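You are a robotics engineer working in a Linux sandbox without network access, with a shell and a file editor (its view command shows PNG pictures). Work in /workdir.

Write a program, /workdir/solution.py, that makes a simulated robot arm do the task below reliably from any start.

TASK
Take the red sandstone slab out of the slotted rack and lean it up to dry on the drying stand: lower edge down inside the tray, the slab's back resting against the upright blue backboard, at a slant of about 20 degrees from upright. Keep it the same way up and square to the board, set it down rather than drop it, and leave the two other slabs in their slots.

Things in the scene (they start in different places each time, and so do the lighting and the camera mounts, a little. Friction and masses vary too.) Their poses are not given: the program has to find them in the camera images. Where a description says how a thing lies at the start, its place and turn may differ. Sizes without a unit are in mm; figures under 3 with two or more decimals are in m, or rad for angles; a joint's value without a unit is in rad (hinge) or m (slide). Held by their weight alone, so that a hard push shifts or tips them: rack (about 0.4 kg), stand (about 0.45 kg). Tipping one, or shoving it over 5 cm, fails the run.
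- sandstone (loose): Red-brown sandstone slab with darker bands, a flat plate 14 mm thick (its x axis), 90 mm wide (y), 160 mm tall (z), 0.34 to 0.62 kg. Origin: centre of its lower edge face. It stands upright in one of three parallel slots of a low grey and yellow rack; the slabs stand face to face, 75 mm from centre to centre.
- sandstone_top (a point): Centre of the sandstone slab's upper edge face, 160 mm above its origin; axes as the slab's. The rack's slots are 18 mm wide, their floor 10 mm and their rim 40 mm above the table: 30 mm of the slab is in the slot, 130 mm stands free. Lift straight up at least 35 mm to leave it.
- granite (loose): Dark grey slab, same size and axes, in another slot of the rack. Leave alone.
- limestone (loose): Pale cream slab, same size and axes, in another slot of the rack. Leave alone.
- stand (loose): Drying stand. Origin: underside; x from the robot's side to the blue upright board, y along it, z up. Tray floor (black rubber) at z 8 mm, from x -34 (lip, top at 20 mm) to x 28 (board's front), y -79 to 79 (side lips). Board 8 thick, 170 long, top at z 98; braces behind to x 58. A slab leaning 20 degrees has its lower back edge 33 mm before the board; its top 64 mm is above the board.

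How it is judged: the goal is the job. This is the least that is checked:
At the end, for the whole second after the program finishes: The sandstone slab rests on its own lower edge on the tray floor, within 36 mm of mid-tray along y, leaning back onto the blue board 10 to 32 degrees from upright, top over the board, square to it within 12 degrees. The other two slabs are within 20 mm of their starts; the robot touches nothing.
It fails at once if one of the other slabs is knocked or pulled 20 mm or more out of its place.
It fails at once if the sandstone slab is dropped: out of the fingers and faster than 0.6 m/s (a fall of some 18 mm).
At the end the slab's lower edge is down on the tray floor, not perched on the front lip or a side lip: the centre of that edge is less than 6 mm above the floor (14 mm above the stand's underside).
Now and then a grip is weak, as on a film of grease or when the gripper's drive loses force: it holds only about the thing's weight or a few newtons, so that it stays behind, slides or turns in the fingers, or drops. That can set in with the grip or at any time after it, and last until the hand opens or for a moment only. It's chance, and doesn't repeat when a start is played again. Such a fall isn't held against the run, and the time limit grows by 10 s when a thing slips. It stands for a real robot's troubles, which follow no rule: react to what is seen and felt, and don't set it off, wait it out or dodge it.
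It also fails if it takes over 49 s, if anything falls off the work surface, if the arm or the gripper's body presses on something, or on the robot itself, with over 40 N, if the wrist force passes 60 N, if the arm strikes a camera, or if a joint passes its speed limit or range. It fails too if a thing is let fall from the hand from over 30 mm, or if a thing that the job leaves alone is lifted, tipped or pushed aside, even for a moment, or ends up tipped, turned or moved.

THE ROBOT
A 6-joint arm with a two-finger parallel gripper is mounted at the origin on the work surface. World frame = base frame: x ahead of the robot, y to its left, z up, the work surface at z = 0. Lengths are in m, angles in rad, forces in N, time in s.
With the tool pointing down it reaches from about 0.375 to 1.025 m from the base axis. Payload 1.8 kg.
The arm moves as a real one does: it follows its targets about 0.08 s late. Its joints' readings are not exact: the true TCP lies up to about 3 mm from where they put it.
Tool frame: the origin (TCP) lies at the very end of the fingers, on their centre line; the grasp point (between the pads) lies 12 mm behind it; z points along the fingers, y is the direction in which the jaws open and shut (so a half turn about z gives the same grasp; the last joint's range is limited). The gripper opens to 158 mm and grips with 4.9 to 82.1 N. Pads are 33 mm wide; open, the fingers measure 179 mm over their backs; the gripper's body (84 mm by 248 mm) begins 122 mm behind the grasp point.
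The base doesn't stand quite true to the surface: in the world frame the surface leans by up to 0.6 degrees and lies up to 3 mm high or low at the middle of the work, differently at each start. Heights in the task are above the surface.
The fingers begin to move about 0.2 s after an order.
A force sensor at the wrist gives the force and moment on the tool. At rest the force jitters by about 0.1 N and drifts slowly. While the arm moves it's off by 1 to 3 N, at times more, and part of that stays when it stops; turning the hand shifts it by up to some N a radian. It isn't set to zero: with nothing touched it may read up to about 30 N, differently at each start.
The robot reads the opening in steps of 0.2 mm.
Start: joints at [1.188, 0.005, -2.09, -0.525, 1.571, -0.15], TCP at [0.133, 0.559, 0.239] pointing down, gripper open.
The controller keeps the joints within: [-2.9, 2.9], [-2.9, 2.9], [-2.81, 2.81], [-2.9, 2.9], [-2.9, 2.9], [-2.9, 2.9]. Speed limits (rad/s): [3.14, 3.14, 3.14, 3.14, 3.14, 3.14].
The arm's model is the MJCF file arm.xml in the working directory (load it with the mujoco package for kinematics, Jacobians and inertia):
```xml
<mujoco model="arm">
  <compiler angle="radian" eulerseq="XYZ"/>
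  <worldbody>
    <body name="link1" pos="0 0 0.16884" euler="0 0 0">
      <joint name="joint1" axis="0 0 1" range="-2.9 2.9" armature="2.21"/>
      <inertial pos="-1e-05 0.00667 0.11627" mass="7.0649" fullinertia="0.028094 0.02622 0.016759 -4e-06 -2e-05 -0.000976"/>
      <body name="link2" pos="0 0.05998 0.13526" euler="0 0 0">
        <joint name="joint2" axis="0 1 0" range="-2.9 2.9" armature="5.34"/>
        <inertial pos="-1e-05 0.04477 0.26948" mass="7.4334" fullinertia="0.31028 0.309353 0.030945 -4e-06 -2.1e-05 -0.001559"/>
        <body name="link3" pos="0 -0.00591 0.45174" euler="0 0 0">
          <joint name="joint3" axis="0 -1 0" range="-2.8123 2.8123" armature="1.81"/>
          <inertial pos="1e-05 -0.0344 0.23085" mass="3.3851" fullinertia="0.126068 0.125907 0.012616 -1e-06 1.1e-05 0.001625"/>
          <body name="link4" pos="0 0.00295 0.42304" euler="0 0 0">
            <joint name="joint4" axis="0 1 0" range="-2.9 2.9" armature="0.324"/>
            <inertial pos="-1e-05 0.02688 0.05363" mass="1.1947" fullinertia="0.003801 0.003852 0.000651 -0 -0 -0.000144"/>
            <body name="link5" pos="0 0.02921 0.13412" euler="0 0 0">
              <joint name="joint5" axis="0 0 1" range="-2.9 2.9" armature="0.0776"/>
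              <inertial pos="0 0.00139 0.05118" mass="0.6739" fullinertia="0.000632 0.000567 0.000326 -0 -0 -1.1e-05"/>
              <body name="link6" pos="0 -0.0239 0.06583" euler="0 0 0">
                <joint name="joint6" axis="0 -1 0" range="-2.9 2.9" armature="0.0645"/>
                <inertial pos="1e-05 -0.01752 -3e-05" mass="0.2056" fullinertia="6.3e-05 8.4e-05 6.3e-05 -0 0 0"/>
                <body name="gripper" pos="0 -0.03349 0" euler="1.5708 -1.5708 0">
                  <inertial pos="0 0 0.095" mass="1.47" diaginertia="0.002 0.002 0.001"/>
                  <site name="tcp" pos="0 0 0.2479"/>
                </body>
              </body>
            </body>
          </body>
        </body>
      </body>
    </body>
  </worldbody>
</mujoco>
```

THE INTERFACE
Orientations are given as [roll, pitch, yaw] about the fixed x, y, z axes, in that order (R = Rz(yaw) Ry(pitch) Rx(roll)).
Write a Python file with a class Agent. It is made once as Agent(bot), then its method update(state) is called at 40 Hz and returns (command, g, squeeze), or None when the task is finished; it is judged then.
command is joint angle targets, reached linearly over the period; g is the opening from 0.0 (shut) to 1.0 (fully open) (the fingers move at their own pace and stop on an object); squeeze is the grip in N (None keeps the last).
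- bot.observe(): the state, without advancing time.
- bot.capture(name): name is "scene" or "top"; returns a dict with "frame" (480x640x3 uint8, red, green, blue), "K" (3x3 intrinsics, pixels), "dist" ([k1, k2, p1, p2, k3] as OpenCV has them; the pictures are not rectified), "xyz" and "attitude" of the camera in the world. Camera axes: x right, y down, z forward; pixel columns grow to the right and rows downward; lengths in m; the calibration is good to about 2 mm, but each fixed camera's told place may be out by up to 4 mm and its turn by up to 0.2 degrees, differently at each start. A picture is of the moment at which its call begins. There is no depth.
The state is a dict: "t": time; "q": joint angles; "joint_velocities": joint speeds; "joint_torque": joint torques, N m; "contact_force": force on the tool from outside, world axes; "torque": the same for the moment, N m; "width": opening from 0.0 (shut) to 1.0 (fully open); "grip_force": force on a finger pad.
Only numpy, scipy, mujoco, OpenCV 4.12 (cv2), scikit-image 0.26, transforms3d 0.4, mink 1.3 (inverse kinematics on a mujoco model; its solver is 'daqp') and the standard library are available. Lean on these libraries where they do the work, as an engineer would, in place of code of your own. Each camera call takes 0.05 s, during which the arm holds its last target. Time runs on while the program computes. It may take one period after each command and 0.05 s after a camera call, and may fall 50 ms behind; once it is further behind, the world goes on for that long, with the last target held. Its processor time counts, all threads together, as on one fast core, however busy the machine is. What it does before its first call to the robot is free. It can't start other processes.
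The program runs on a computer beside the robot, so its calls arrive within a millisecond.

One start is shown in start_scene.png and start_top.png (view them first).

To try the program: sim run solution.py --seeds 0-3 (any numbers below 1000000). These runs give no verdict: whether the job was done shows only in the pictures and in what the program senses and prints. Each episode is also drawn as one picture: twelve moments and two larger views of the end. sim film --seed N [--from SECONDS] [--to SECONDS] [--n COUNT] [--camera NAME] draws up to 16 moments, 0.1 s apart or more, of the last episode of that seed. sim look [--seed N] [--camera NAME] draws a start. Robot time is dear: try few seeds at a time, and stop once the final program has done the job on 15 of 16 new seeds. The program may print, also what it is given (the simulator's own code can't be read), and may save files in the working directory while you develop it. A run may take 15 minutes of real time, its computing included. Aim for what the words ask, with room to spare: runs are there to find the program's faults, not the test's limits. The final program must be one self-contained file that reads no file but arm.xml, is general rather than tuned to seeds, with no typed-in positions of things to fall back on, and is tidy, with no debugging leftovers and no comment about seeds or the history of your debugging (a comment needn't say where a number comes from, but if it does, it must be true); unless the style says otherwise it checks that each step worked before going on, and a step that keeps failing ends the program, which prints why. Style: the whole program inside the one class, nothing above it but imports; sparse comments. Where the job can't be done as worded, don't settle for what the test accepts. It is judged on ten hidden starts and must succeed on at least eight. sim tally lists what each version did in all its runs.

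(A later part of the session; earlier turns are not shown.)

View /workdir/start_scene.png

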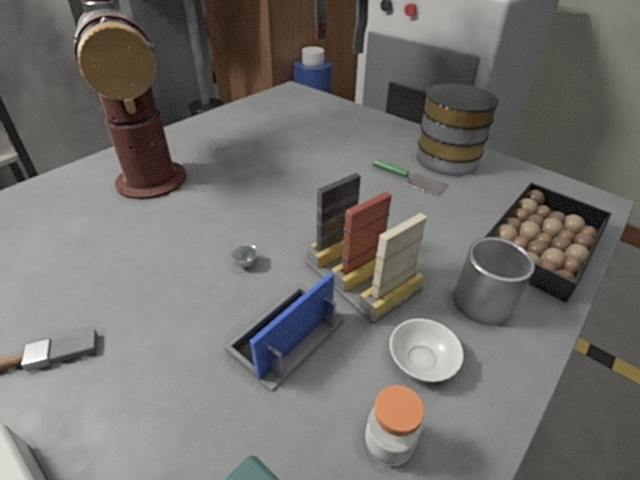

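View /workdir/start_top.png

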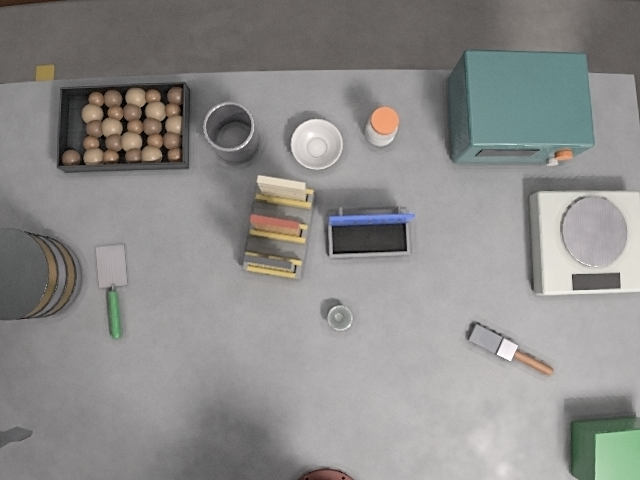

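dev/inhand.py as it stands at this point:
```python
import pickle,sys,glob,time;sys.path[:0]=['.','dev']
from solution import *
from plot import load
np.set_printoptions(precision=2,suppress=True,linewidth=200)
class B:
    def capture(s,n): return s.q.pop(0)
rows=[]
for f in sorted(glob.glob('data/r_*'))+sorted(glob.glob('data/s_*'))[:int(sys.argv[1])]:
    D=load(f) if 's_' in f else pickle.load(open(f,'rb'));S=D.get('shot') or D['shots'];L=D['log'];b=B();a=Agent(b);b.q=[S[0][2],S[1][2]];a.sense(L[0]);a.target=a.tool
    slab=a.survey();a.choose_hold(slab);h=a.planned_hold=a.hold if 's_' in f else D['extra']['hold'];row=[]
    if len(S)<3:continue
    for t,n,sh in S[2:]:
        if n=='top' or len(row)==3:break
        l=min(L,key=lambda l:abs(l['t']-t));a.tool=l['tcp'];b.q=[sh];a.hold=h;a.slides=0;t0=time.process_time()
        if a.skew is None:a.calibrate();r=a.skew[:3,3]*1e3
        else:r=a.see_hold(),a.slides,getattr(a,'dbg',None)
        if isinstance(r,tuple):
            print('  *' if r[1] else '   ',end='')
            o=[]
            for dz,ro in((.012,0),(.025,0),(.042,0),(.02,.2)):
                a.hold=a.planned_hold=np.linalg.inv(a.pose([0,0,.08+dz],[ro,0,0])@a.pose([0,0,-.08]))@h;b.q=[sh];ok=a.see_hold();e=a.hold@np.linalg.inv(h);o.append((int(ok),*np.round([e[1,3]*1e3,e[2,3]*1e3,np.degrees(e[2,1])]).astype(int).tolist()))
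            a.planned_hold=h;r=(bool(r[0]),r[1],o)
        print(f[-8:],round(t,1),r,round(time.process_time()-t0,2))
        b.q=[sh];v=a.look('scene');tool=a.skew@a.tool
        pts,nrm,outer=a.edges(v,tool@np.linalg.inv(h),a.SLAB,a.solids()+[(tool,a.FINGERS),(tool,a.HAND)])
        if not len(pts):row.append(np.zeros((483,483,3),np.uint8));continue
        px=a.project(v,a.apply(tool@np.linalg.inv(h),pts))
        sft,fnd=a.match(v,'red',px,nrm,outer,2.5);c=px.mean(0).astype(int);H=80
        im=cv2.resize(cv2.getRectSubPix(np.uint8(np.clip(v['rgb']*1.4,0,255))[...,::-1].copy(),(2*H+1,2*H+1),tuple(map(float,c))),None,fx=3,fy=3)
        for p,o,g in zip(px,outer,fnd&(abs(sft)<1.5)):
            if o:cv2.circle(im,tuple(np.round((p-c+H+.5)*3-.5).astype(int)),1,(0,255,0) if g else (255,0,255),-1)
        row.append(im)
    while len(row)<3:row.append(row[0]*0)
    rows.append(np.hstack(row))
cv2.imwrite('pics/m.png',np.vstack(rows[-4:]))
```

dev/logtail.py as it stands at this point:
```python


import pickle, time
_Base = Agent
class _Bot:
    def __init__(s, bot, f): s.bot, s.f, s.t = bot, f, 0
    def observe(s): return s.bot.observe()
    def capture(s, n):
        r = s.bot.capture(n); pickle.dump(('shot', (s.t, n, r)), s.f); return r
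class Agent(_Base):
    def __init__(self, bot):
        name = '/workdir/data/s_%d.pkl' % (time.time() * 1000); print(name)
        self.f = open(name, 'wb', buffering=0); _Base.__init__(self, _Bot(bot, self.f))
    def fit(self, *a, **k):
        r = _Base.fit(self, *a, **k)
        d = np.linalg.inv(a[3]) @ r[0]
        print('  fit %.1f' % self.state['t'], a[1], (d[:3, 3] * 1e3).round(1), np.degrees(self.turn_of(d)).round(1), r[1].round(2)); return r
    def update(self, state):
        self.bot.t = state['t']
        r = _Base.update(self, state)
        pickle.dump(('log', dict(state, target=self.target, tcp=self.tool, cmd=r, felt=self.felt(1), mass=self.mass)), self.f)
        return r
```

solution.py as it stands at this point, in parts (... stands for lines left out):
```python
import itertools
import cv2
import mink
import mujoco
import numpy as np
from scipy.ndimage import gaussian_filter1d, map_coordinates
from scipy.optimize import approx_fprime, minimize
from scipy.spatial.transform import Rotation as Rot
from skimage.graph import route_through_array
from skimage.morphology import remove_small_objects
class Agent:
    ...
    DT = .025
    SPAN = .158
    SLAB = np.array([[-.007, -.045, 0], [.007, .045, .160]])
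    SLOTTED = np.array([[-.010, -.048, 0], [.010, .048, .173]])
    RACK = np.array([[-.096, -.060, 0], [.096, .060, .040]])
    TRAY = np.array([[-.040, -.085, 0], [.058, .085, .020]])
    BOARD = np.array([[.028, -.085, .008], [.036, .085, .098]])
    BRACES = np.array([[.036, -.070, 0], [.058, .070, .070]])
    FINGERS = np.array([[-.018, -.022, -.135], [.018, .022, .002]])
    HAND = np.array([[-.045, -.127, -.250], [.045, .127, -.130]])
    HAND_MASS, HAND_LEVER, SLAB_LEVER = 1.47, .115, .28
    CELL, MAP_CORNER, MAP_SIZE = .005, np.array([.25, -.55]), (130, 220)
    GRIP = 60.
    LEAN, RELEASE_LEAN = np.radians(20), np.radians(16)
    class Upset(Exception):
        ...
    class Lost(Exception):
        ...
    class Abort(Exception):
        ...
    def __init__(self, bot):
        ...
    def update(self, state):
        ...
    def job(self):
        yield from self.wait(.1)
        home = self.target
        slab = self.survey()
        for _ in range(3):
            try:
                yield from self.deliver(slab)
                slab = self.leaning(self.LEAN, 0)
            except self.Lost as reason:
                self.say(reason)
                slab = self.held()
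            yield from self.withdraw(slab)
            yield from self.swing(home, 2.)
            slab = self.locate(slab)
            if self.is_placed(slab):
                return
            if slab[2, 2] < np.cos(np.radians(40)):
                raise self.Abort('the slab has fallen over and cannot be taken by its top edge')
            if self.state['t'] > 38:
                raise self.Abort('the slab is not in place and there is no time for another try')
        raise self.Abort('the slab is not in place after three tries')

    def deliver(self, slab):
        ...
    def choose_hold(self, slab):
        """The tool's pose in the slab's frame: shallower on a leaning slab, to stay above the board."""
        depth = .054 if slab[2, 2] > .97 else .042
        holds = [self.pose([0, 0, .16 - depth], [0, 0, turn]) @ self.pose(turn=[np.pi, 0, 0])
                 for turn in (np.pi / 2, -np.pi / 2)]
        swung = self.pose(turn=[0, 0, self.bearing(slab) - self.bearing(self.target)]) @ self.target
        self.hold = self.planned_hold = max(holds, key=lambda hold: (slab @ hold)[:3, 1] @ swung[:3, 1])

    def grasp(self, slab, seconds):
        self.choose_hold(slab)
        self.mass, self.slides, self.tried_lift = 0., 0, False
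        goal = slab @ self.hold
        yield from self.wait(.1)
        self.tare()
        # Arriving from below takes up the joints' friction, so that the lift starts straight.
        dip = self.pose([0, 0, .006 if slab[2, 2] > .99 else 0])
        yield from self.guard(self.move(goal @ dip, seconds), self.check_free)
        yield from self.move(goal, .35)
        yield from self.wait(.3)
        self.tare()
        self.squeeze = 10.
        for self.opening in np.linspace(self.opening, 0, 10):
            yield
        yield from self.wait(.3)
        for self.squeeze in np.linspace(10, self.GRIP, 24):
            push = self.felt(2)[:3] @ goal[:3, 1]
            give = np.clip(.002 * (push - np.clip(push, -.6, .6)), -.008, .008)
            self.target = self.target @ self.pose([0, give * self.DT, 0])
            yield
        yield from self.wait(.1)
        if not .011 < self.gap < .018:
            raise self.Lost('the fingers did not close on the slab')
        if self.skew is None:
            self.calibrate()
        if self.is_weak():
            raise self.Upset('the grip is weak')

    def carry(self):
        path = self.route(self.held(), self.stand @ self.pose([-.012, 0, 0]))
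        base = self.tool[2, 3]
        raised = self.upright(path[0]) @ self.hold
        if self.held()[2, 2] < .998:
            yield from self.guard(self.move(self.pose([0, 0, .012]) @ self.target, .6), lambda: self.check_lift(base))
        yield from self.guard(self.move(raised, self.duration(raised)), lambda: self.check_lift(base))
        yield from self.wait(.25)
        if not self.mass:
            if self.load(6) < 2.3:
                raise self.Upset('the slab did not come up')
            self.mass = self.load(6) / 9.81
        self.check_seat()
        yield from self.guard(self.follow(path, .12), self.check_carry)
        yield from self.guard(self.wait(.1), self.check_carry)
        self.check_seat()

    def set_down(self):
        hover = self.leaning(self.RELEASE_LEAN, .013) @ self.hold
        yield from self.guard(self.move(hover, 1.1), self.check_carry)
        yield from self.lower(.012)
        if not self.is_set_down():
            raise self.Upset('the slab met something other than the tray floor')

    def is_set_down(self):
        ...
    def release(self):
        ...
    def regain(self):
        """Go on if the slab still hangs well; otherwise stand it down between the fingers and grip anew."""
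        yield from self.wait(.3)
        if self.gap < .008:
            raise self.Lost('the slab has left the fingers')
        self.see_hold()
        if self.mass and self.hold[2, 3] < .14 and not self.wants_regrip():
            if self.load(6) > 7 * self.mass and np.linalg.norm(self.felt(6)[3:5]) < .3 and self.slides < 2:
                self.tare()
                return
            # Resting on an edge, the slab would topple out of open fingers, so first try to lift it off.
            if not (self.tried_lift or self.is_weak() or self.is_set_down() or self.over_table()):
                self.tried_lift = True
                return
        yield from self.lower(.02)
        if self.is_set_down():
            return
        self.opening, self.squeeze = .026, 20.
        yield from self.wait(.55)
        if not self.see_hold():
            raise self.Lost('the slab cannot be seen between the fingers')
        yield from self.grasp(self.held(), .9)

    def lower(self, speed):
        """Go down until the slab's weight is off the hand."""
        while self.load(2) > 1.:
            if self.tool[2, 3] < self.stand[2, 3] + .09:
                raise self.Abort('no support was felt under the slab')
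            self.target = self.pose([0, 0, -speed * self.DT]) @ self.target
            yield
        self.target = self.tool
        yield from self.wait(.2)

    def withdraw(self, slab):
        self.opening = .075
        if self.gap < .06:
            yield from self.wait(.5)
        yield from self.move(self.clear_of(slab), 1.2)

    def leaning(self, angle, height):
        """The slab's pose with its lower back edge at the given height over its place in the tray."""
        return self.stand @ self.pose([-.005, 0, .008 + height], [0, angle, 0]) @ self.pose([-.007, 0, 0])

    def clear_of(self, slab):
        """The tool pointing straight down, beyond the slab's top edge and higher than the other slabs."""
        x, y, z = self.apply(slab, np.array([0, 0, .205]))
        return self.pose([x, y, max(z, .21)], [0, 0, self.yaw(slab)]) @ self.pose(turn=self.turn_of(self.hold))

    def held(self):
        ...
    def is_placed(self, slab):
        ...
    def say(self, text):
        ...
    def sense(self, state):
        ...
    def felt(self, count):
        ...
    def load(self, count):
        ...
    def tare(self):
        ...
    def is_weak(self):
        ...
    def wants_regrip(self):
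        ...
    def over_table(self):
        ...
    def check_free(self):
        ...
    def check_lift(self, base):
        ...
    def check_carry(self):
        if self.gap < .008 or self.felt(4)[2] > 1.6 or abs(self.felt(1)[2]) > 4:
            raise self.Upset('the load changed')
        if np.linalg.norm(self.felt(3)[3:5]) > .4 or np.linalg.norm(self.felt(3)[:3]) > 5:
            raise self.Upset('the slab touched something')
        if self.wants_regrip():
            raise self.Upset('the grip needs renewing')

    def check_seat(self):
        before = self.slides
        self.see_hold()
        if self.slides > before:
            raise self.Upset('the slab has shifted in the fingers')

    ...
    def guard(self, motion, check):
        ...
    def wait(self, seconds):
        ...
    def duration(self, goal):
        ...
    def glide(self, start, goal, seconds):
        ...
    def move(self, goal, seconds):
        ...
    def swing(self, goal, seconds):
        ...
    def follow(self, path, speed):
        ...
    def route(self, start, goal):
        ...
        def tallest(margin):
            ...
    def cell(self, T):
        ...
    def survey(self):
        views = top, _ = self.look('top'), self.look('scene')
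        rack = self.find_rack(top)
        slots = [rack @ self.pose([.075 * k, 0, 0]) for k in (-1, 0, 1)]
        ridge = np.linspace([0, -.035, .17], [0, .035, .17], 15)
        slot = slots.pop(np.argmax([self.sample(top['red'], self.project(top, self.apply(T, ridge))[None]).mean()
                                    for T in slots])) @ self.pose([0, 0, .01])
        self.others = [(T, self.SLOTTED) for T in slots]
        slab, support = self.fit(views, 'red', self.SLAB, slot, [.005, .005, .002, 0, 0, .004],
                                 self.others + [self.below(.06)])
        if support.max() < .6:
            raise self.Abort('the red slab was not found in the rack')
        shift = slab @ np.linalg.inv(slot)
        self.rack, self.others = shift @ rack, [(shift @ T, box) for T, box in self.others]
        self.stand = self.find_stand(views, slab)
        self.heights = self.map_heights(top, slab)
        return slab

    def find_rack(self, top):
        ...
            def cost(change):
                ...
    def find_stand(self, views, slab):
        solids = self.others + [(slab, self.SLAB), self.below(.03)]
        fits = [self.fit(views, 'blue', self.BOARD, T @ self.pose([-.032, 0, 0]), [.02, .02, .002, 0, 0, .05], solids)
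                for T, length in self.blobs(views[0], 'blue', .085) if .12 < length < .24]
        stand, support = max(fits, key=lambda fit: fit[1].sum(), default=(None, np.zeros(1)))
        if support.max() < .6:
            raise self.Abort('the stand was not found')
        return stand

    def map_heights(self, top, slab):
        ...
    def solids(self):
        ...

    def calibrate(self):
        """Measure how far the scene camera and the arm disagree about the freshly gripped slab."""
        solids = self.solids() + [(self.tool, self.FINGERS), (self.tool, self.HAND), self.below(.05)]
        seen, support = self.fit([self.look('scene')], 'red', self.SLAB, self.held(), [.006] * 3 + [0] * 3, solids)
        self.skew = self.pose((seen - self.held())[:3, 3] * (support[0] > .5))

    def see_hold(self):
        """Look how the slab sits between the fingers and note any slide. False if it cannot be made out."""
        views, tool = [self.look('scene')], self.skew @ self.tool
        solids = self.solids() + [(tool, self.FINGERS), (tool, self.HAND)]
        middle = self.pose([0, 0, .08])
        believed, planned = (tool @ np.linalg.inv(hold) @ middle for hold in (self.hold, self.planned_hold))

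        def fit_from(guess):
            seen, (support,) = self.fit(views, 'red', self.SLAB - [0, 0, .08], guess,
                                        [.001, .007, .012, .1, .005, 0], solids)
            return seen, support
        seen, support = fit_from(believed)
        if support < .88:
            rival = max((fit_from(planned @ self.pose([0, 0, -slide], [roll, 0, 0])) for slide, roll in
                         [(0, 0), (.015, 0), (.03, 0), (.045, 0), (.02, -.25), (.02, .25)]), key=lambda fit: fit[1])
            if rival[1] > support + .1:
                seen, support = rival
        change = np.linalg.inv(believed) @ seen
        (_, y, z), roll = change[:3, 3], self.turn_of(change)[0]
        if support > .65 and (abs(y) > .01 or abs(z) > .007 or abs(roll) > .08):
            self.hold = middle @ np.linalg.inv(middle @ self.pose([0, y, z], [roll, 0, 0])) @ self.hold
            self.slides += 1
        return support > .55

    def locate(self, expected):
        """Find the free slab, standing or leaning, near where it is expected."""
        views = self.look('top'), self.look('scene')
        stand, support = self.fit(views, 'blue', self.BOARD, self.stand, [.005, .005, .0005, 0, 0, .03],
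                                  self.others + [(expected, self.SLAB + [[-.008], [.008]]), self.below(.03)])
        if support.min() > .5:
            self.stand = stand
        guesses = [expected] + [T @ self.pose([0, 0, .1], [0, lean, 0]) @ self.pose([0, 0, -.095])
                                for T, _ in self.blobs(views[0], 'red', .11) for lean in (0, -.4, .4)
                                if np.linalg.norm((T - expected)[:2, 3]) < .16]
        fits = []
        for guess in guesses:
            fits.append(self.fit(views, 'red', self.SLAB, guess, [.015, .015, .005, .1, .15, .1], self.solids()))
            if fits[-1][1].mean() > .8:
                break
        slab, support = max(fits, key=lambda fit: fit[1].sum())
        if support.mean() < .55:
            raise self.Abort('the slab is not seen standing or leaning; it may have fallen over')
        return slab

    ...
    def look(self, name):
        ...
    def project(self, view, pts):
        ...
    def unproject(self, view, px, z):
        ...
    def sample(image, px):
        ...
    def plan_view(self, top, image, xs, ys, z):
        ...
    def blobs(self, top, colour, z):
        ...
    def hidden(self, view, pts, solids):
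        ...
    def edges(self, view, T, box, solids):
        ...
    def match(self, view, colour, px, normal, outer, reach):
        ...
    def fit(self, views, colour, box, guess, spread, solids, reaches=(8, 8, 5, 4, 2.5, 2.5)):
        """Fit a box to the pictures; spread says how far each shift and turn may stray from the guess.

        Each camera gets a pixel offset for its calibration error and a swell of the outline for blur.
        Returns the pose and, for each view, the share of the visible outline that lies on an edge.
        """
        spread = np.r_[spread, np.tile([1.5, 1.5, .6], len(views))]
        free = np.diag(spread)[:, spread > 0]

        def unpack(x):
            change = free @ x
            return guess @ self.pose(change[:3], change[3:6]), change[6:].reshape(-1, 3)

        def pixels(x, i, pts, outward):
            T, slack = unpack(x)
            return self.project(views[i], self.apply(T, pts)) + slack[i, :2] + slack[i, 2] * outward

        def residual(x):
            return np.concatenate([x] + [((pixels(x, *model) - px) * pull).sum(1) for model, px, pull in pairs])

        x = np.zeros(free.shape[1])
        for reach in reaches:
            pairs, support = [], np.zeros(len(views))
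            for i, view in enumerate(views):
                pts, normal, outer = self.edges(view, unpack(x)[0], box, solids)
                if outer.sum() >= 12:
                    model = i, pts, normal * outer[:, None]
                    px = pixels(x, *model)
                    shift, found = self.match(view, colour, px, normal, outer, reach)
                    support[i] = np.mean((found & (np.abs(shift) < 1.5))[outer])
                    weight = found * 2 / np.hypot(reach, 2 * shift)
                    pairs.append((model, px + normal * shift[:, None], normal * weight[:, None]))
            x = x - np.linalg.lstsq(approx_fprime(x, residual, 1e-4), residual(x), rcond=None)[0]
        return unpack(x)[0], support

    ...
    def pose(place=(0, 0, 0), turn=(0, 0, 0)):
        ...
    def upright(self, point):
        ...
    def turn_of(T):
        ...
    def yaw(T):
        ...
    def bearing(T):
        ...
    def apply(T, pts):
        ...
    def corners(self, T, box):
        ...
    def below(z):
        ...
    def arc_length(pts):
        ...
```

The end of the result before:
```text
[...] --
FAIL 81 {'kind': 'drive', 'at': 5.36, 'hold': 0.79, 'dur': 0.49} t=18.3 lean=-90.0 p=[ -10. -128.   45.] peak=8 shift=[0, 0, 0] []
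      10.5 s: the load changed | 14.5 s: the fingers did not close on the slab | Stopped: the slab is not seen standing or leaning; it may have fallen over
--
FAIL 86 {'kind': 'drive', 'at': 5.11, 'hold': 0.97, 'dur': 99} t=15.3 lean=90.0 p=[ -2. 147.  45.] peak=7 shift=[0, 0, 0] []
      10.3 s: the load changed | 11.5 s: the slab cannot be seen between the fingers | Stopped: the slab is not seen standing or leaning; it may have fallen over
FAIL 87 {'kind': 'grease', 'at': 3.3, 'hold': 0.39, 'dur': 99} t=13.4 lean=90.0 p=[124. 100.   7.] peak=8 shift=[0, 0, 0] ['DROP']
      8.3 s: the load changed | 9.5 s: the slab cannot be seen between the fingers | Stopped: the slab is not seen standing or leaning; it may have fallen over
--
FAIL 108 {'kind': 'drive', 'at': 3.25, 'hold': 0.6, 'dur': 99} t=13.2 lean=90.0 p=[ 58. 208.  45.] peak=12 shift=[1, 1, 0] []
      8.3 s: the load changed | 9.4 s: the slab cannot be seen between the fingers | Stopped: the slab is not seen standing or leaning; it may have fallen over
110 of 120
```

```bash
cd /workdir; python - <<'E'
s=open('solution.py').read()
def rep(a,b):
    global s
    assert s.count(a)==1,a
    s=s.replace(a,b)
def between(a,b,new):
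    global s
    i=s.index(a);j=s.index(b,i);s=s[:i]+new+s[j:]
between("        def fit_from(guess):","    def locate(",'''        def fit_from(guess, handicap):
            seen, (support,), merit = self.fit(views, 'red', self.SLAB - [0, 0, .08], guess,
                                               [.001, .007, .012, .1, .005, 0], solids)
            risen = (np.linalg.inv(planned) @ seen)[2, 3] > .008
            return merit - handicap - 100 * risen, support, seen
        fits = [fit_from(believed, 0)]
        if fits[0][1] < .9:
            fits += [fit_from(planned @ self.pose([0, 0, -slide], [roll, 0, 0]), 6 * caution) for slide, roll in
                     [(0, 0), (.015, 0), (.03, 0), (.045, 0), (.02, -.25), (.02, .25)]]
        merit, support, seen = max(fits, key=lambda fit: fit[0])
        change = np.linalg.inv(believed) @ seen
        (_, y, z), roll = change[:3, 3], self.turn_of(change)[0]
        if merit > 12 and support > .65 and np.abs([y / .01, z / .007, roll / .08]).max() > caution:
            self.hold = middle @ np.linalg.inv(middle @ self.pose([0, y, z], [roll, 0, 0])) @ self.hold
            self.slides += 1
        return merit > 8 and support > .55

''')
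rep("def see_hold(self):","def see_hold(self, caution=1):")
rep("        self.see_hold()\n        if self.slides > before","        self.see_hold(caution=2)\n        if self.slides > before")
rep("pairs, support = [], np.zeros(len(views))","pairs, support, merit = [], np.zeros(len(views)), 0")
rep("                    support[i] = np.mean((found & (np.abs(shift) < 1.5))[outer])\n","                    hits = (found & (np.abs(shift) < 1.5))[outer]\n                    support[i], merit = hits.mean(), merit + np.where(hits, 1, -.5).sum()\n")
rep("return unpack(x)[0], support\n","return unpack(x)[0], support, merit\n")
rep("        Returns the pose and, for each view, the share of the visible outline that lies on an edge.","        Returns the pose, each view's share of visible outline that lies on an edge, and an overall merit.")
rep("""        slab, support = self.fit(views, 'red', self.SLAB, slot, [.005, .005, .002, 0, 0, .004],
                                 self.others""","""        slab, support, _ = self.fit(views, 'red', self.SLAB, slot, [.005, .005, .002, 0, 0, .004],
                                    self.others""")
rep("stand, support = max(fits, key=lambda fit: fit[1].sum(), default=(None, np.zeros(1)))","stand, support, _ = max(fits, key=lambda fit: fit[2], default=(None, np.zeros(1), 0))")
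rep("seen, support = self.fit([self","seen, support, _ = self.fit([self")
rep("""        stand, support = self.fit(views, 'blue', self.BOARD, self.stand, [.005, .005, .0005, 0, 0, .03],
                                  self""","""        stand, support, _ = self.fit(views, 'blue', self.BOARD, self.stand, [.005, .005, .0005, 0, 0, .03],
                                     self""")
rep("slab, support = max(fits, key=lambda fit: fit[1].sum())","slab, support, _ = max(fits, key=lambda fit: fit[2])")
open('solution.py','w').write(s)
t=open('dev/inhand.py').read()
t=t.replace("else:r=a.see_hold(),a.slides,getattr(a,'dbg',None)","else:r=a.see_hold(),a.slides;a.hold=h;b.q=[sh];a.slides=0;a.see_hold(2);print('!!' if a.slides else '  ',end='')")
open('dev/inhand.py','w').write(t)
E
export OMP_NUM_THREADS=1; python dev/inhand.py 4 | grep '('; python dev/mock.py film 24 11.6 .5
```

View /workdir/pics/mock.png

```text
     1346.pkl 7.7 (True, 0, [(1, 0, -12, 0), (1, 1, -7, 0), (1, 1, -5, 0), (1, 1, -7, 0)]) 1.72
     1346.pkl 12.4 (True, 0, [(1, 0, -12, 0), (1, 8, -14, 2), (1, 6, -8, 2), (1, 5, -10, 1)]) 1.69
     1521.pkl 7.7 (True, 0, [(1, 0, -1, 0), (1, 1, -1, 0), (1, 1, -2, 0), (1, 0, -1, 0)]) 0.5
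     1521.pkl 13.7 (True, 0, [(1, 0, -2, 1), (1, 7, -8, 4), (1, 7, -9, 4), (1, 0, -5, 1)]) 1.48
     9821.pkl 7.7 (False, 0, [(0, 0, -12, 0), (0, 0, -25, 0), (0, 0, -42, 0), (0, -20, -18, -11)]) 0.68
!!  *9821.pkl 14.3 (True, 1, [(1, -2, 0, 0), (1, -1, -4, 0), (1, -2, 0, 0), (1, -3, -2, -1)]) 0.71
     0121.pkl 7.7 (True, 0, [(1, 1, -2, 0), (1, 1, 0, 0), (1, 1, -2, 0), (1, 0, -3, 0)]) 0.7
     0121.pkl 12.2 (True, 0, [(1, -4, -3, -2), (1, -3, -4, -2), (1, 0, -42, 0), (1, -5, -4, -3)]) 1.44
    *0427.pkl 7.7 (True, 1, [(1, 0, 0, -1), (1, -2, -3, -1), (1, -4, -3, -2), (1, -3, -3, -2)]) 1.79
     0427.pkl 14.0 (True, 0, [(1, 0, -12, 0), (1, 0, -25, 0), (1, -2, 5, -1), (1, -3, -19, -1)]) 0.85
     8515.pkl 7.7 (True, 0, [(1, 2, -2, 1), (1, 3, -4, 1), (1, 4, -5, 1), (1, 2, -3, 0)]) 0.55
     8515.pkl 14.5 (True, 0, [(1, 0, -1, -1), (1, 0, -4, -1), (1, 0, -1, -1), (1, -1, 1, -1)]) 0.65
     9118.pkl 7.8 (True, 0, [(1, -1, -1, 0), (1, 0, -2, 0), (1, -1, 0, 0), (1, -1, -2, -1)]) 0.52
     9118.pkl 12.4 (True, 0, [(1, 0, -4, -2), (1, 13, -13, 5), (1, 0, -4, -2), (1, -4, -4, -7)]) 0.52
     1143.pkl 7.8 (True, 0, [(1, 1, 3, 0), (1, 18, 2, 11), (1, 19, -3, 9), (1, -15, 13, -4)]) 1.58
     1143.pkl 14.2 (True, 0, [(1, -4, 0, -1), (1, -4, 2, -1), (1, -4, 2, -1), (1, -5, -1, -1)]) 0.74
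     2429.pkl 7.7 (True, 0, [(1, 0, 0, 0), (1, 0, 0, 0), (1, 0, 0, 0), (1, -1, 0, 0)]) 0.47
     2429.pkl 13.8 (True, 0, [(1, 1, -3, -1), (1, 9, -9, 3), (1, -1, 1, 0), (1, -38, 5, -23)]) 0.65
     8002.pkl 6.0 (True, 0, [(1, -1, 0, 0), (1, 0, -1, 0), (1, -1, 0, 0), (1, -1, -1, 0)]) 0.48
     8002.pkl 6.8 (True, 0, [(1, -1, 0, 0), (1, 0, -1, 0), (1, 0, -2, 0), (1, -1, -1, -1)]) 0.57
     8157.pkl 7.1 (True, 0, [(1, -2, -1, -1), (1, -2, -2, -1), (1, -1, -2, -1), (1, -3, -2, -1)]) 1.77
     8157.pkl 7.5 (True, 0, [(1, -2, -2, -1), (1, -1, -2, -1), (1, -2, -3, -1), (1, -2, -2, -1)]) 1.86
     8406.pkl 7.1 (True, 0, [(1, 6, -4, 3), (1, 8, -7, 3), (1, 6, -4, 3), (1, 2, -2, 1)]) 0.71
     8406.pkl 12.9 (True, 0, [(1, 0, -12, 0), (1, 0, -25, 0), (1, 0, -27, 0), (1, 0, -20, 0)]) 0.44
     8510.pkl 7.1 (True, 0, [(1, 2, -2, 1), (1, 2, -2, 1), (1, 2, -2, 1), (1, 2, -3, 0)]) 0.83
     8510.pkl 7.5 (True, 0, [(1, 2, 1, 1), (1, 2, 0, 1), (1, 1, -4, 0), (1, 1, -3, 0)]) 1.54
ok   24 {'kind': 'drive', 'at': 7.06, 'hold': 0.78, 'dur': 99} t=26.7 lean=17.9 p=[-9.  3. 10.] peak=10 shift=[0, 0, 0] []
      12.2 s: the load changed | 26.6 s:  18.6 deg, 0.2
```

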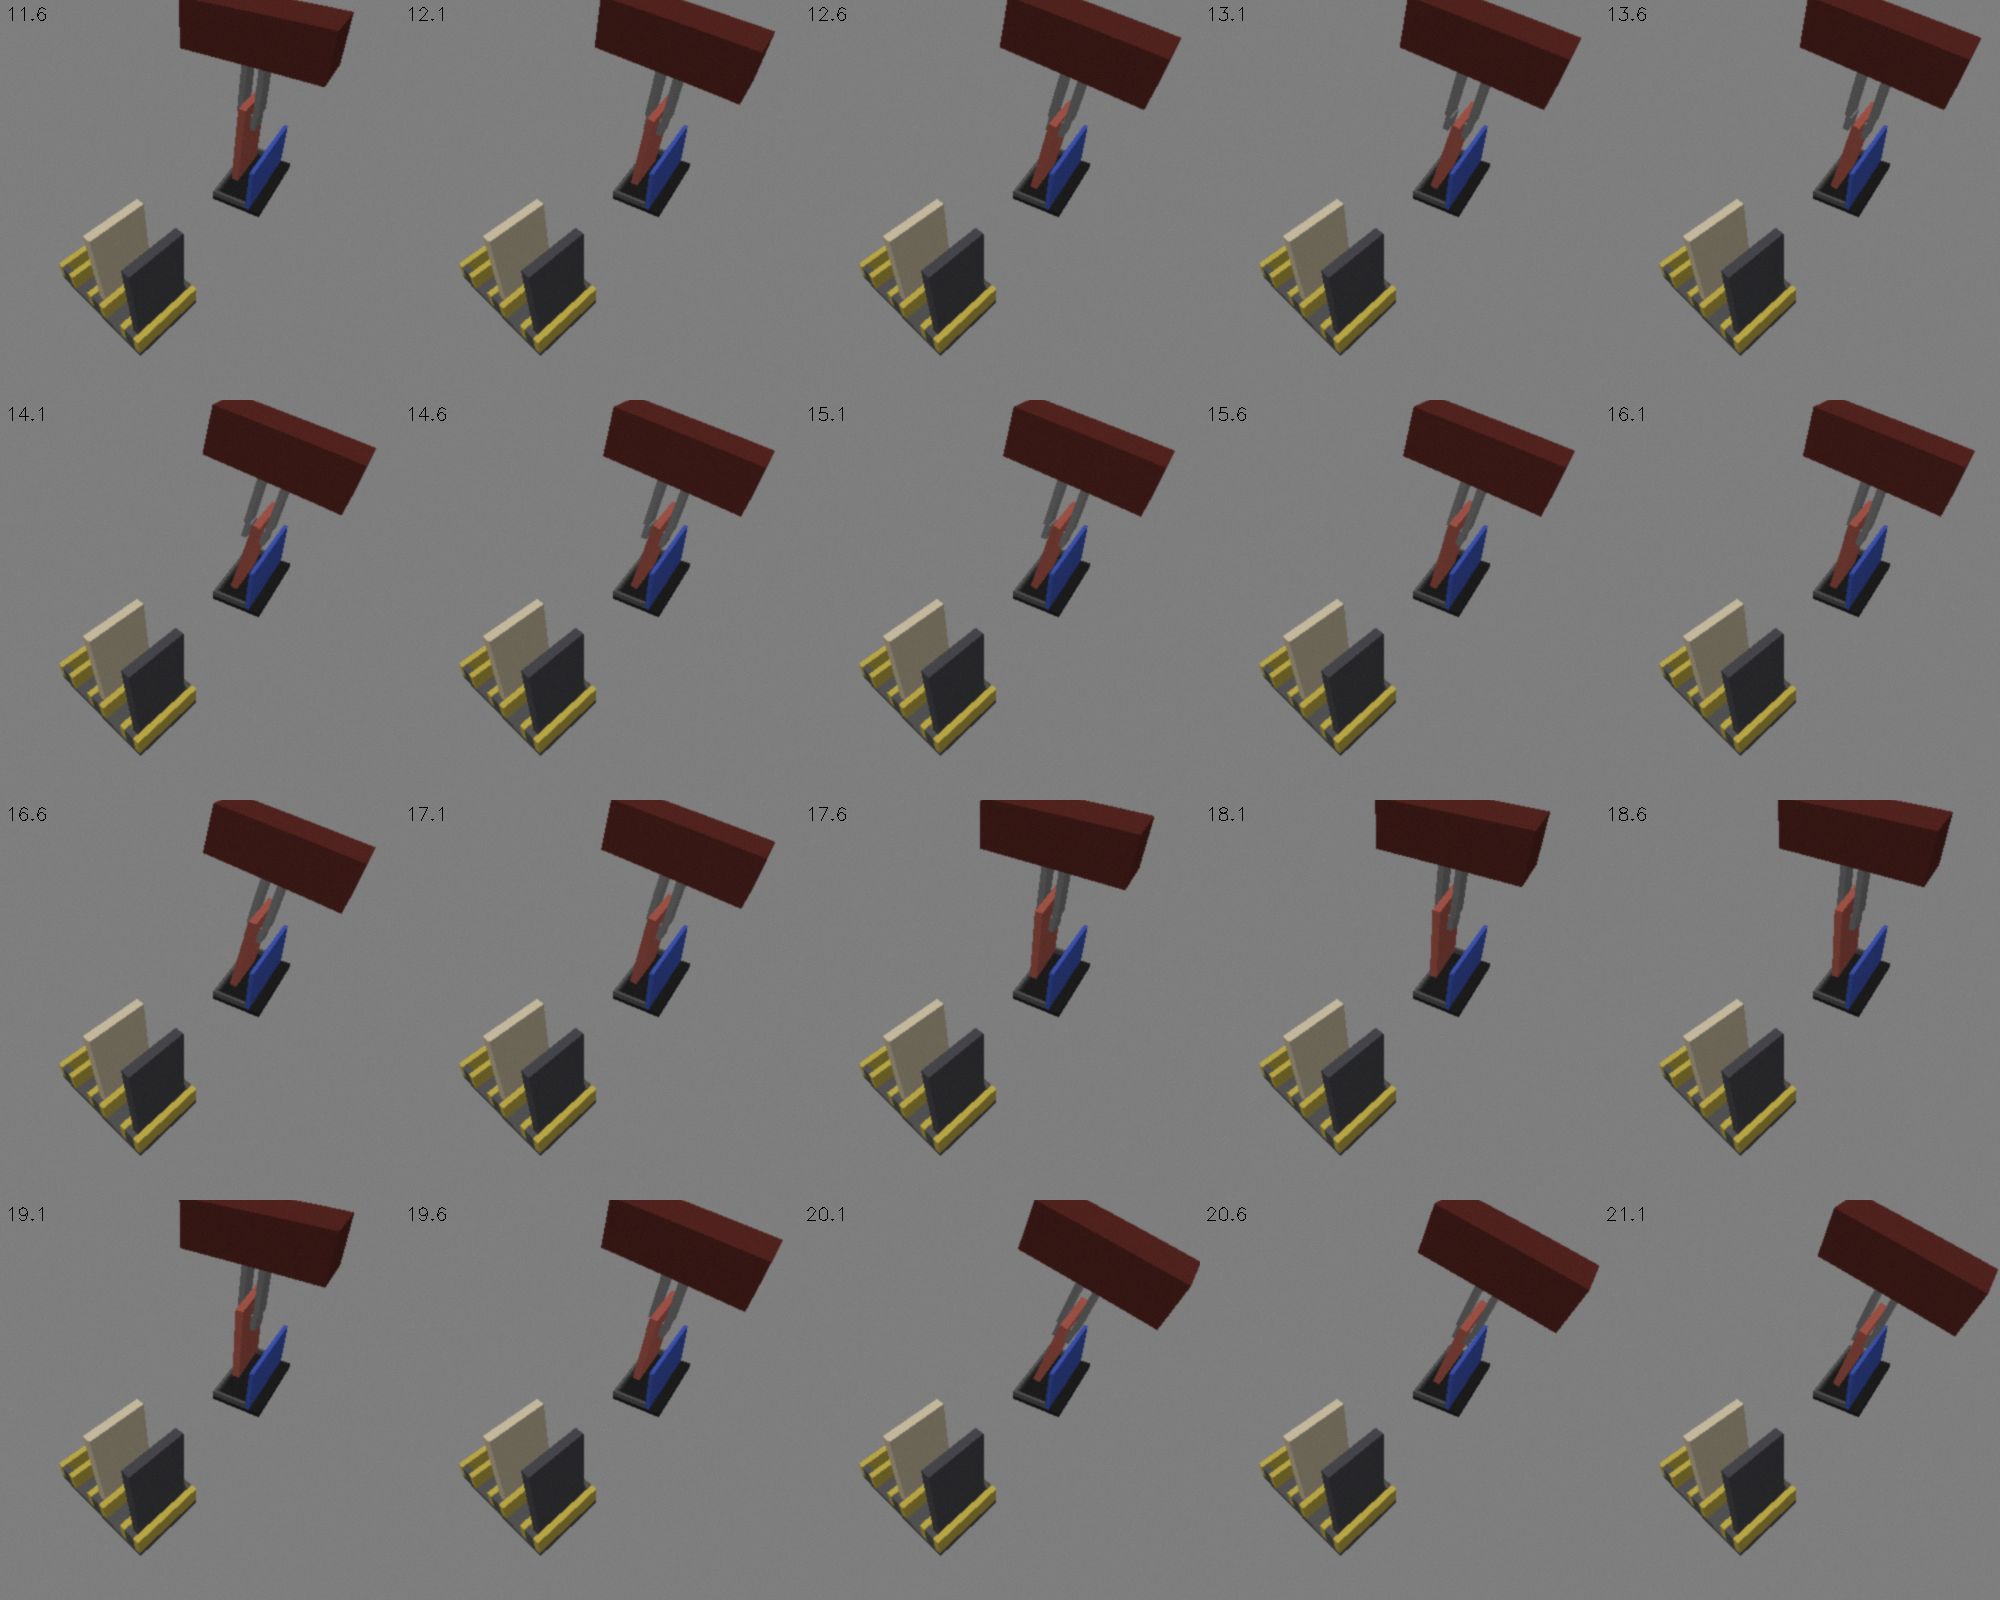

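```bash
cd /workdir; python - <<'E'
s=open('solution.py').read()
def rep(a,b):
    global s
    assert s.count(a)==1,a
    s=s.replace(a,b)
rep("""        yield from self.guard(self.wait(.1), self.check_carry)
        self.check_seat()
""","")
rep("hover = self.leaning(self.RELEASE_LEAN, .013) @ self.hold","hover = self.leaning(self.RELEASE_LEAN) @ self.pose([0, 0, .014]) @ self.hold")
rep("self.leaning(self.LEAN, 0)","self.leaning(self.LEAN)")
rep('''    def leaning(self, angle, height):
        """The slab's pose with its lower back edge at the given height over its place in the tray."""
        return self.stand @ self.pose([-.005, 0, .008 + height], [0, angle, 0])''','''    def leaning(self, angle):
        """The slab's pose with its lower back edge at its place on the tray floor."""
        return self.stand @ self.pose([-.005, 0, .008], [0, angle, 0])''')
rep('''        """Go down until the slab's weight is off the hand."""
''','''        """Go down in the slab's own plane until its weight is off the hand."""
        normal = self.tool[:3, 1]
        down = normal * normal[2] - [0, 0, 1]
''')
rep("self.pose([0, 0, -speed * self.DT]) @ self.target","self.pose(down * speed * self.DT) @ self.target")
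rep("self.turn_of(self.hold))","self.turn_of(self.planned_hold))")
rep('''shallower on a leaning slab, to stay above the board."""
        depth = .054 if slab[2, 2] > .97 else .042''','''as deep as the board allows, less if the slab's place is less sure."""
        depth = .054 if np.linalg.norm((slab - self.slot)[:3, 3]) < .008 else .044''')
rep("slab = self.survey()","slab = self.slot = self.survey()")
rep("        self.mass, self.slides, self.tried_lift = 0., 0, False\n","        self.taken_from, self.mass, self.slides, self.tried_lift = slab, 0., 0, False\n")
rep("""        self.see_hold()
        if self.mass and self.hold""","""        if self.mass:
            self.see_hold()
        if self.mass and self.hold""")
rep("""        if not self.see_hold():
            raise self.Lost('the slab cannot be seen between the fingers')
        yield from self.grasp(self.held(), .9)""","""        if self.mass and not self.see_hold():
            raise self.Lost('the slab cannot be seen between the fingers')
        yield from self.grasp(self.held() if self.mass else self.taken_from, .9)""")
rep("""        self.check_seat()
""","""        slides = self.slides
        self.see_hold(caution=2)
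        if self.slides > slides:
            raise self.Upset('the slab has shifted in the fingers')
""")
i=s.index("    def check_seat");j=s.index("    # Motion");s=s[:i]+s[j:]
open('solution.py','w').write(s)
E
sed -i "s/r\[1\].round(2)); return r/r[1].round(2), r[2]); return r/" dev/logtail.py
cat solution.py dev/logtail.py > dev/run.py; sim run dev/run.py --seeds 13-18 | grep -v drawn; sim tally | tail -2; python dev/mock.py 'range(132,252)' > dev/mock1.txt; grep -A1 FAIL dev/mock1.txt; tail -1 dev/mock1.txt
```

```text
seed 13: ran (19.82 s, 0.05 s of it while the program computed)
  peaks (forces smoothed over 0.04 s; joint_speed as a share of its limit): {'wrist_N': 5.85, 'joint_speed': 0.67}
  printed:
    /workdir/data/s_1799218942524.pkl
      fit 0.1 red [-2.8  1.8 -0.2] [0. 0. 0.] [1.   0.98] 77.5
      fit 0.1 blue [-1.7 -2.1  0.4] [0.  0.  0.2] [1.   0.92] 96.5
      fit 5.7 red [-1.8  1.3  2. ] [ 0. -0.  0.] [0.93] 27.0
      fit 7.1 red [ 0.1 -1.2  1.1] [-0.9 -0.2 -0. ] [0.93] 55.0
      fit 18.4 blue [-1.2  1.   0. ] [ 0.   0.  -0.2] [1.  0.9] 49.0
      fit 18.4 red [-0.2 -3.6 -6.6] [-1.4  0.6  0.1] [0.99 0.9 ] 119.0
    18.4 s: slab seen leaning 20.5 deg, 0.8 deg off square, lower edge at (-13, -5, 4) mm on the stand
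seed 14: ran (20.91 s, 0.08 s of it while the program computed)
  peaks (forces smoothed over 0.04 s; joint_speed as a share of its limit): {'wrist_N': 7.31, 'joint_speed': 0.54}
  printed:
    /workdir/data/s_1799218942855.pkl
      fit 0.1 red [ 1.2 -0.2 -0.7] [0. 0. 0.] [1. 1.] 85.0
      fit 0.1 blue [ 2.8 -2.1  0.7] [ 0.   0.  -0.6] [1.   0.98] 102.5
      fit 5.7 red [-1.  -1.2  1. ] [ 0. -0. -0.] [0.94] 28.0
      fit 7.1 red [ 0.2 -0.9  1. ] [0.3 0.  0. ] [0.92] 52.5
      fit 19.5 blue [ 0.6 -0.   0. ] [0.  0.  0.1] [1.   0.97] 46.5
      fit 19.5 red [-1.8 -0.7 -1.6] [-0.6  2.1  0.3] [0.99 1.  ] 145.5
    19.5 s: slab seen leaning 22.1 deg, 0.4 deg off square, lower edge at (-14, -1, 10) mm on the stand
seed 15: ran (21.48 s, 0.06 s of it while the program computed)
  peaks (forces smoothed over 0.04 s; joint_speed as a share of its limit): {'wrist_N': 6.04, 'joint_speed': 0.55}
  printed:
    /workdir/data/s_1799218942506.pkl
      fit 0.1 red [ 0.8 -2.4  0.6] [ 0.   0.  -0.1] [1.   0.98] 77.5
      fit 0.1 blue [ 2.9 -3.7 -2.9] [0.  0.  0.4] [0.71 1.  ] 85.5
      fit 5.7 red [ 1.6 -0.8  2. ] [0. 0. 0.] [1.] 41.0
      fit 7.1 red [ 0.   0.2 -3.1] [1.6 0.1 0. ] [1.] 69.0
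      fit 20.1 blue [ 0.6 -0.5 -0.1] [ 0.   0.  -0.5] [1. 1.] 53.0
      fit 20.1 red [-4.2  2.2 -2.8] [ 1.2  2.7 -0.3] [1.   0.97] 139.0
    20.1 s: slab seen leaning 22.7 deg, -0.2 deg off square, lower edge at (-17, 3, 9) mm on the stand
seed 16: ran (23.0 s, 0.1 s of it while the program computed)
  peaks (forces smoothed over 0.04 s; joint_speed as a share of its limit): {'wrist_N': 9.16, 'joint_speed': 0.45}
  printed:
    /workdir/data/s_1799218942466.pkl
      fit 0.1 red [ 2.9  6.1 -1.4] [0.  0.  0.2] [1. 1.] 88.0
      fit 0.1 blue [ 5.9  0.9 -0.3] [0.  0.  0.4] [1.   0.98] 106.5
      fit 5.7 red [-2.4  2.6 -2.5] [-0. -0.  0.] [0.95] 35.0
    5.7 s: the grip is weak
      fit 11.1 red [-0.3  0.8 -0.7] [ 0.3 -0.  -0. ] [0.99] 78.5
      fit 21.6 blue [ 0.7 -0.5  0. ] [0.  0.  0.4] [1.   0.97] 51.5
      fit 21.6 red [-1.9 -4.   0.3] [-0.5  0.6  0.5] [1.   0.99] 164.5
    21.6 s: slab seen leaning 20.6 deg, 0.3 deg off square, lower edge at (-14, -3, 11) mm on the stand
seed 17: ran (19.22 s)
  peaks (forces smoothed over 0.04 s; joint_speed as a share of its limit): {'wrist_N': 8.12, 'joint_speed': 0.58}
  printed:
    /workdir/data/s_1799218986502.pkl
      fit 0.1 red [ 3.  -0.6 -1.4] [ 0.   0.  -0.1] [1. 1.] 73.0
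      fit 0.1 blue [ 1.1 -1.  -2. ] [ 0.   0.  -0.9] [1.   0.95] 99.5
      fit 5.6 red [-1.   0.3 -0.4] [-0. -0. -0.] [0.92] 31.5
      fit 7.0 red [ 0.1 -1.   1.9] [ 0.3 -0.2  0. ] [1.] 64.0
      fit 17.8 blue [ 0.4 -0.6 -0.1] [ 0.  0. -0.] [1.   0.97] 50.5
      fit 17.8 red [-4.   4.7 -1.9] [ 1.4  2.2 -0.3] [1.   0.98] 139.5
    17.8 s: slab seen leaning 22.2 deg, -0.8 deg off square, lower edge at (-16, 5, 10) mm on the stand
seed 18: ran (21.76 s, 0.06 s of it while the program computed)
  peaks (forces smoothed over 0.04 s; joint_speed as a share of its limit): {'wrist_N': 6.42, 'joint_speed': 0.51}
  printed:
    /workdir/data/s_1799218987611.pkl
      fit 0.1 red [ 0.7  2.5 -4.2] [ 0.  0. -0.] [1.   0.98] 74.5
      fit 0.1 blue [5.1 3.  0.2] [ 0.   0.  -0.1] [1.   0.97] 101.0
      fit 5.7 red [ 2.2 -2.  -5.8] [ 0. -0. -0.] [0.93] 25.0
      fit 7.1 red [-0.4  1.1 -1.2] [ 0.4  0.1 -0. ] [0.93] 49.0
      fit 20.4 blue [-0.4 -0.   0. ] [0.  0.  0.1] [1.   0.94] 45.0
      fit 20.4 red [-6.2 -3.3  1.4] [-1.2  1.4  1.1] [0.96 0.72] 125.0
    20.4 s: slab seen leaning 21.4 deg, 1.3 deg off square, lower edge at (-17, -3, 14) mm on the stand
6 run
version 5, dev/run.py: 6 runs, on seeds 13-18; peak wrist force 9 N, highest fall 0 mm, largest shift of a thing to be left alone 1 mm
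The program as it stands hasn't run.
FAIL 155 {'kind': 'grease', 'at': 4.96, 'hold': 0.49, 'dur': 99} t=16.3 lean=90.0 p=[  -4. -143.   45.] peak=8 shift=[0, 0, 0] []
      10.0 s: the load changed | 11.4 s: the load changed | 12.5 s: the slab cannot be seen between the fingers | Stopped: the slab is not seen standing or leaning; it may have fallen over
--
FAIL 178 {'kind': 'drive', 'at': 7.01, 'hold': 0.77, 'dur': 99} t=35.4 lean=-90.0 p=[ -10. -150.   45.] peak=9 shift=[0, 0, 0] []
      12.1 s: the load changed | 13.2 s: the slab cannot be seen between the fingers | 16.9 s:  0.2 deg, -0.2  | 22.4 s: the fingers did not close on the slab | 26.1 s:  0.1 deg, -0.2  | 31.6 s: the fingers did not close on the slab | 35.3 s:  -1.0 deg, 0.2  | Stopped: the slab is not in place after three tries
--
FAIL 187 {'kind': 'drive', 'at': 3.12, 'hold': 0.28, 'dur': 99} t=16.0 lean=-90.0 p=[-92. 273.  45.] peak=8 shift=[0, 0, 0] []
      8.2 s: the load changed | 12.2 s: the fingers did not close on the slab | Stopped: the slab is not seen standing or leaning; it may have fallen over
--
FAIL 194 {'kind': 'grease', 'at': 5.42, 'hold': 0.47, 'dur': 99} t=19.7 lean=-90.0 p=[ -9. 127.  45.] peak=8 shift=[0, 0, 0] []
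      10.5 s: the load changed | 11.8 s: the load changed | 15.9 s: the fingers did not close on the slab | Stopped: the slab is not seen standing or leaning; it may have fallen over
--
FAIL 199 {'kind': 'grease', 'at': 2.73, 'hold': 1.02, 'dur': 99} t=25.0 lean=16.1 p=[  -3. -134.   43.] peak=10 shift=[0, 0, 0] []
      11.4 s: the slab touched something | 13.4 s: the load changed | 15.5 s: the load changed | 17.5 s: the load changed | 19.9 s: the load changed | 22.4 s: the slab touched something | 25.0 s: the slab touched something | Stopped: the slab cannot be held securely
--
FAIL 216 {'kind': 'drive', 'at': 2.68, 'hold': 0.46, 'dur': 0.46} t=15.6 lean=-175.2 p=[115. 376. 118.] peak=5 shift=[0, 0, 0] []
      7.7 s: the load changed | 11.8 s: the fingers did not close on the slab | Stopped: the slab is not seen standing or leaning; it may have fallen over
--
FAIL 223 {'kind': 'drive', 'at': 3.42, 'hold': 0.48, 'dur': 0.42} t=31.8 lean=90.0 p=[  83. -185.   45.] peak=9 shift=[0, 0, 0] []
      8.4 s: the load changed | 9.6 s: the slab cannot be seen between the fingers | 13.3 s:  -14.3 deg, -8.7  | 18.8 s: the fingers did not close on the slab | 22.5 s:  -14.3 deg, -8.6  | 28.0 s: the fingers did not close on the slab | 31.7 s:  -14.4 deg, -8.6  | Stopped: the slab is not in place after three tries
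--
FAIL 227 {'kind': 'grease', 'at': 3.45, 'hold': 0.81, 'dur': 99} t=13.8 lean=89.9 p=[  -5. -142.   55.] peak=7 shift=[0, 0, 0] []
      8.6 s: the load changed | 9.7 s: the slab is not coming up | 10.0 s: the slab has left the fingers | Stopped: the slab is not seen standing or leaning; it may have fallen over
FAIL 228 {'kind': 'drive', 'at': 4.01, 'hold': 0.74, 'dur': 99} t=17.0 lean=89.9 p=[  1. 160.  54.] peak=10 shift=[3, 1, 0] []
      9.1 s: the load changed | 13.2 s: the fingers did not close on the slab | Stopped: the slab is not seen standing or leaning; it may have fallen over
--
FAIL 243 {'kind': 'drive', 'at': 1.82, 'hold': 0.83, 'dur': 99} t=28.9 lean=-0.1 p=[ 83. 350.  28.] peak=17 shift=[2, 2, 0] []
      7.5 s: the slab touched something | 13.0 s: the slab touched something | 14.4 s: the slab touched something | 20.5 s: the slab touched something | 21.6 s: the slab touched something | 27.8 s: the slab touched something | 28.9 s: the slab touched something | Stopped: the slab cannot be held securely
--
FAIL 247 {'kind': 'drive', 'at': 5.03, 'hold': 0.53, 'dur': 99} t=15.1 lean=0.4 p=[  -9. -132.   27.] peak=6 shift=[0, 1, 0] []
      10.1 s: the load changed | 11.3 s: the slab cannot be seen between the fingers | Stopped: the slab is not seen standing or leaning; it may have fallen over
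109 of 120
```

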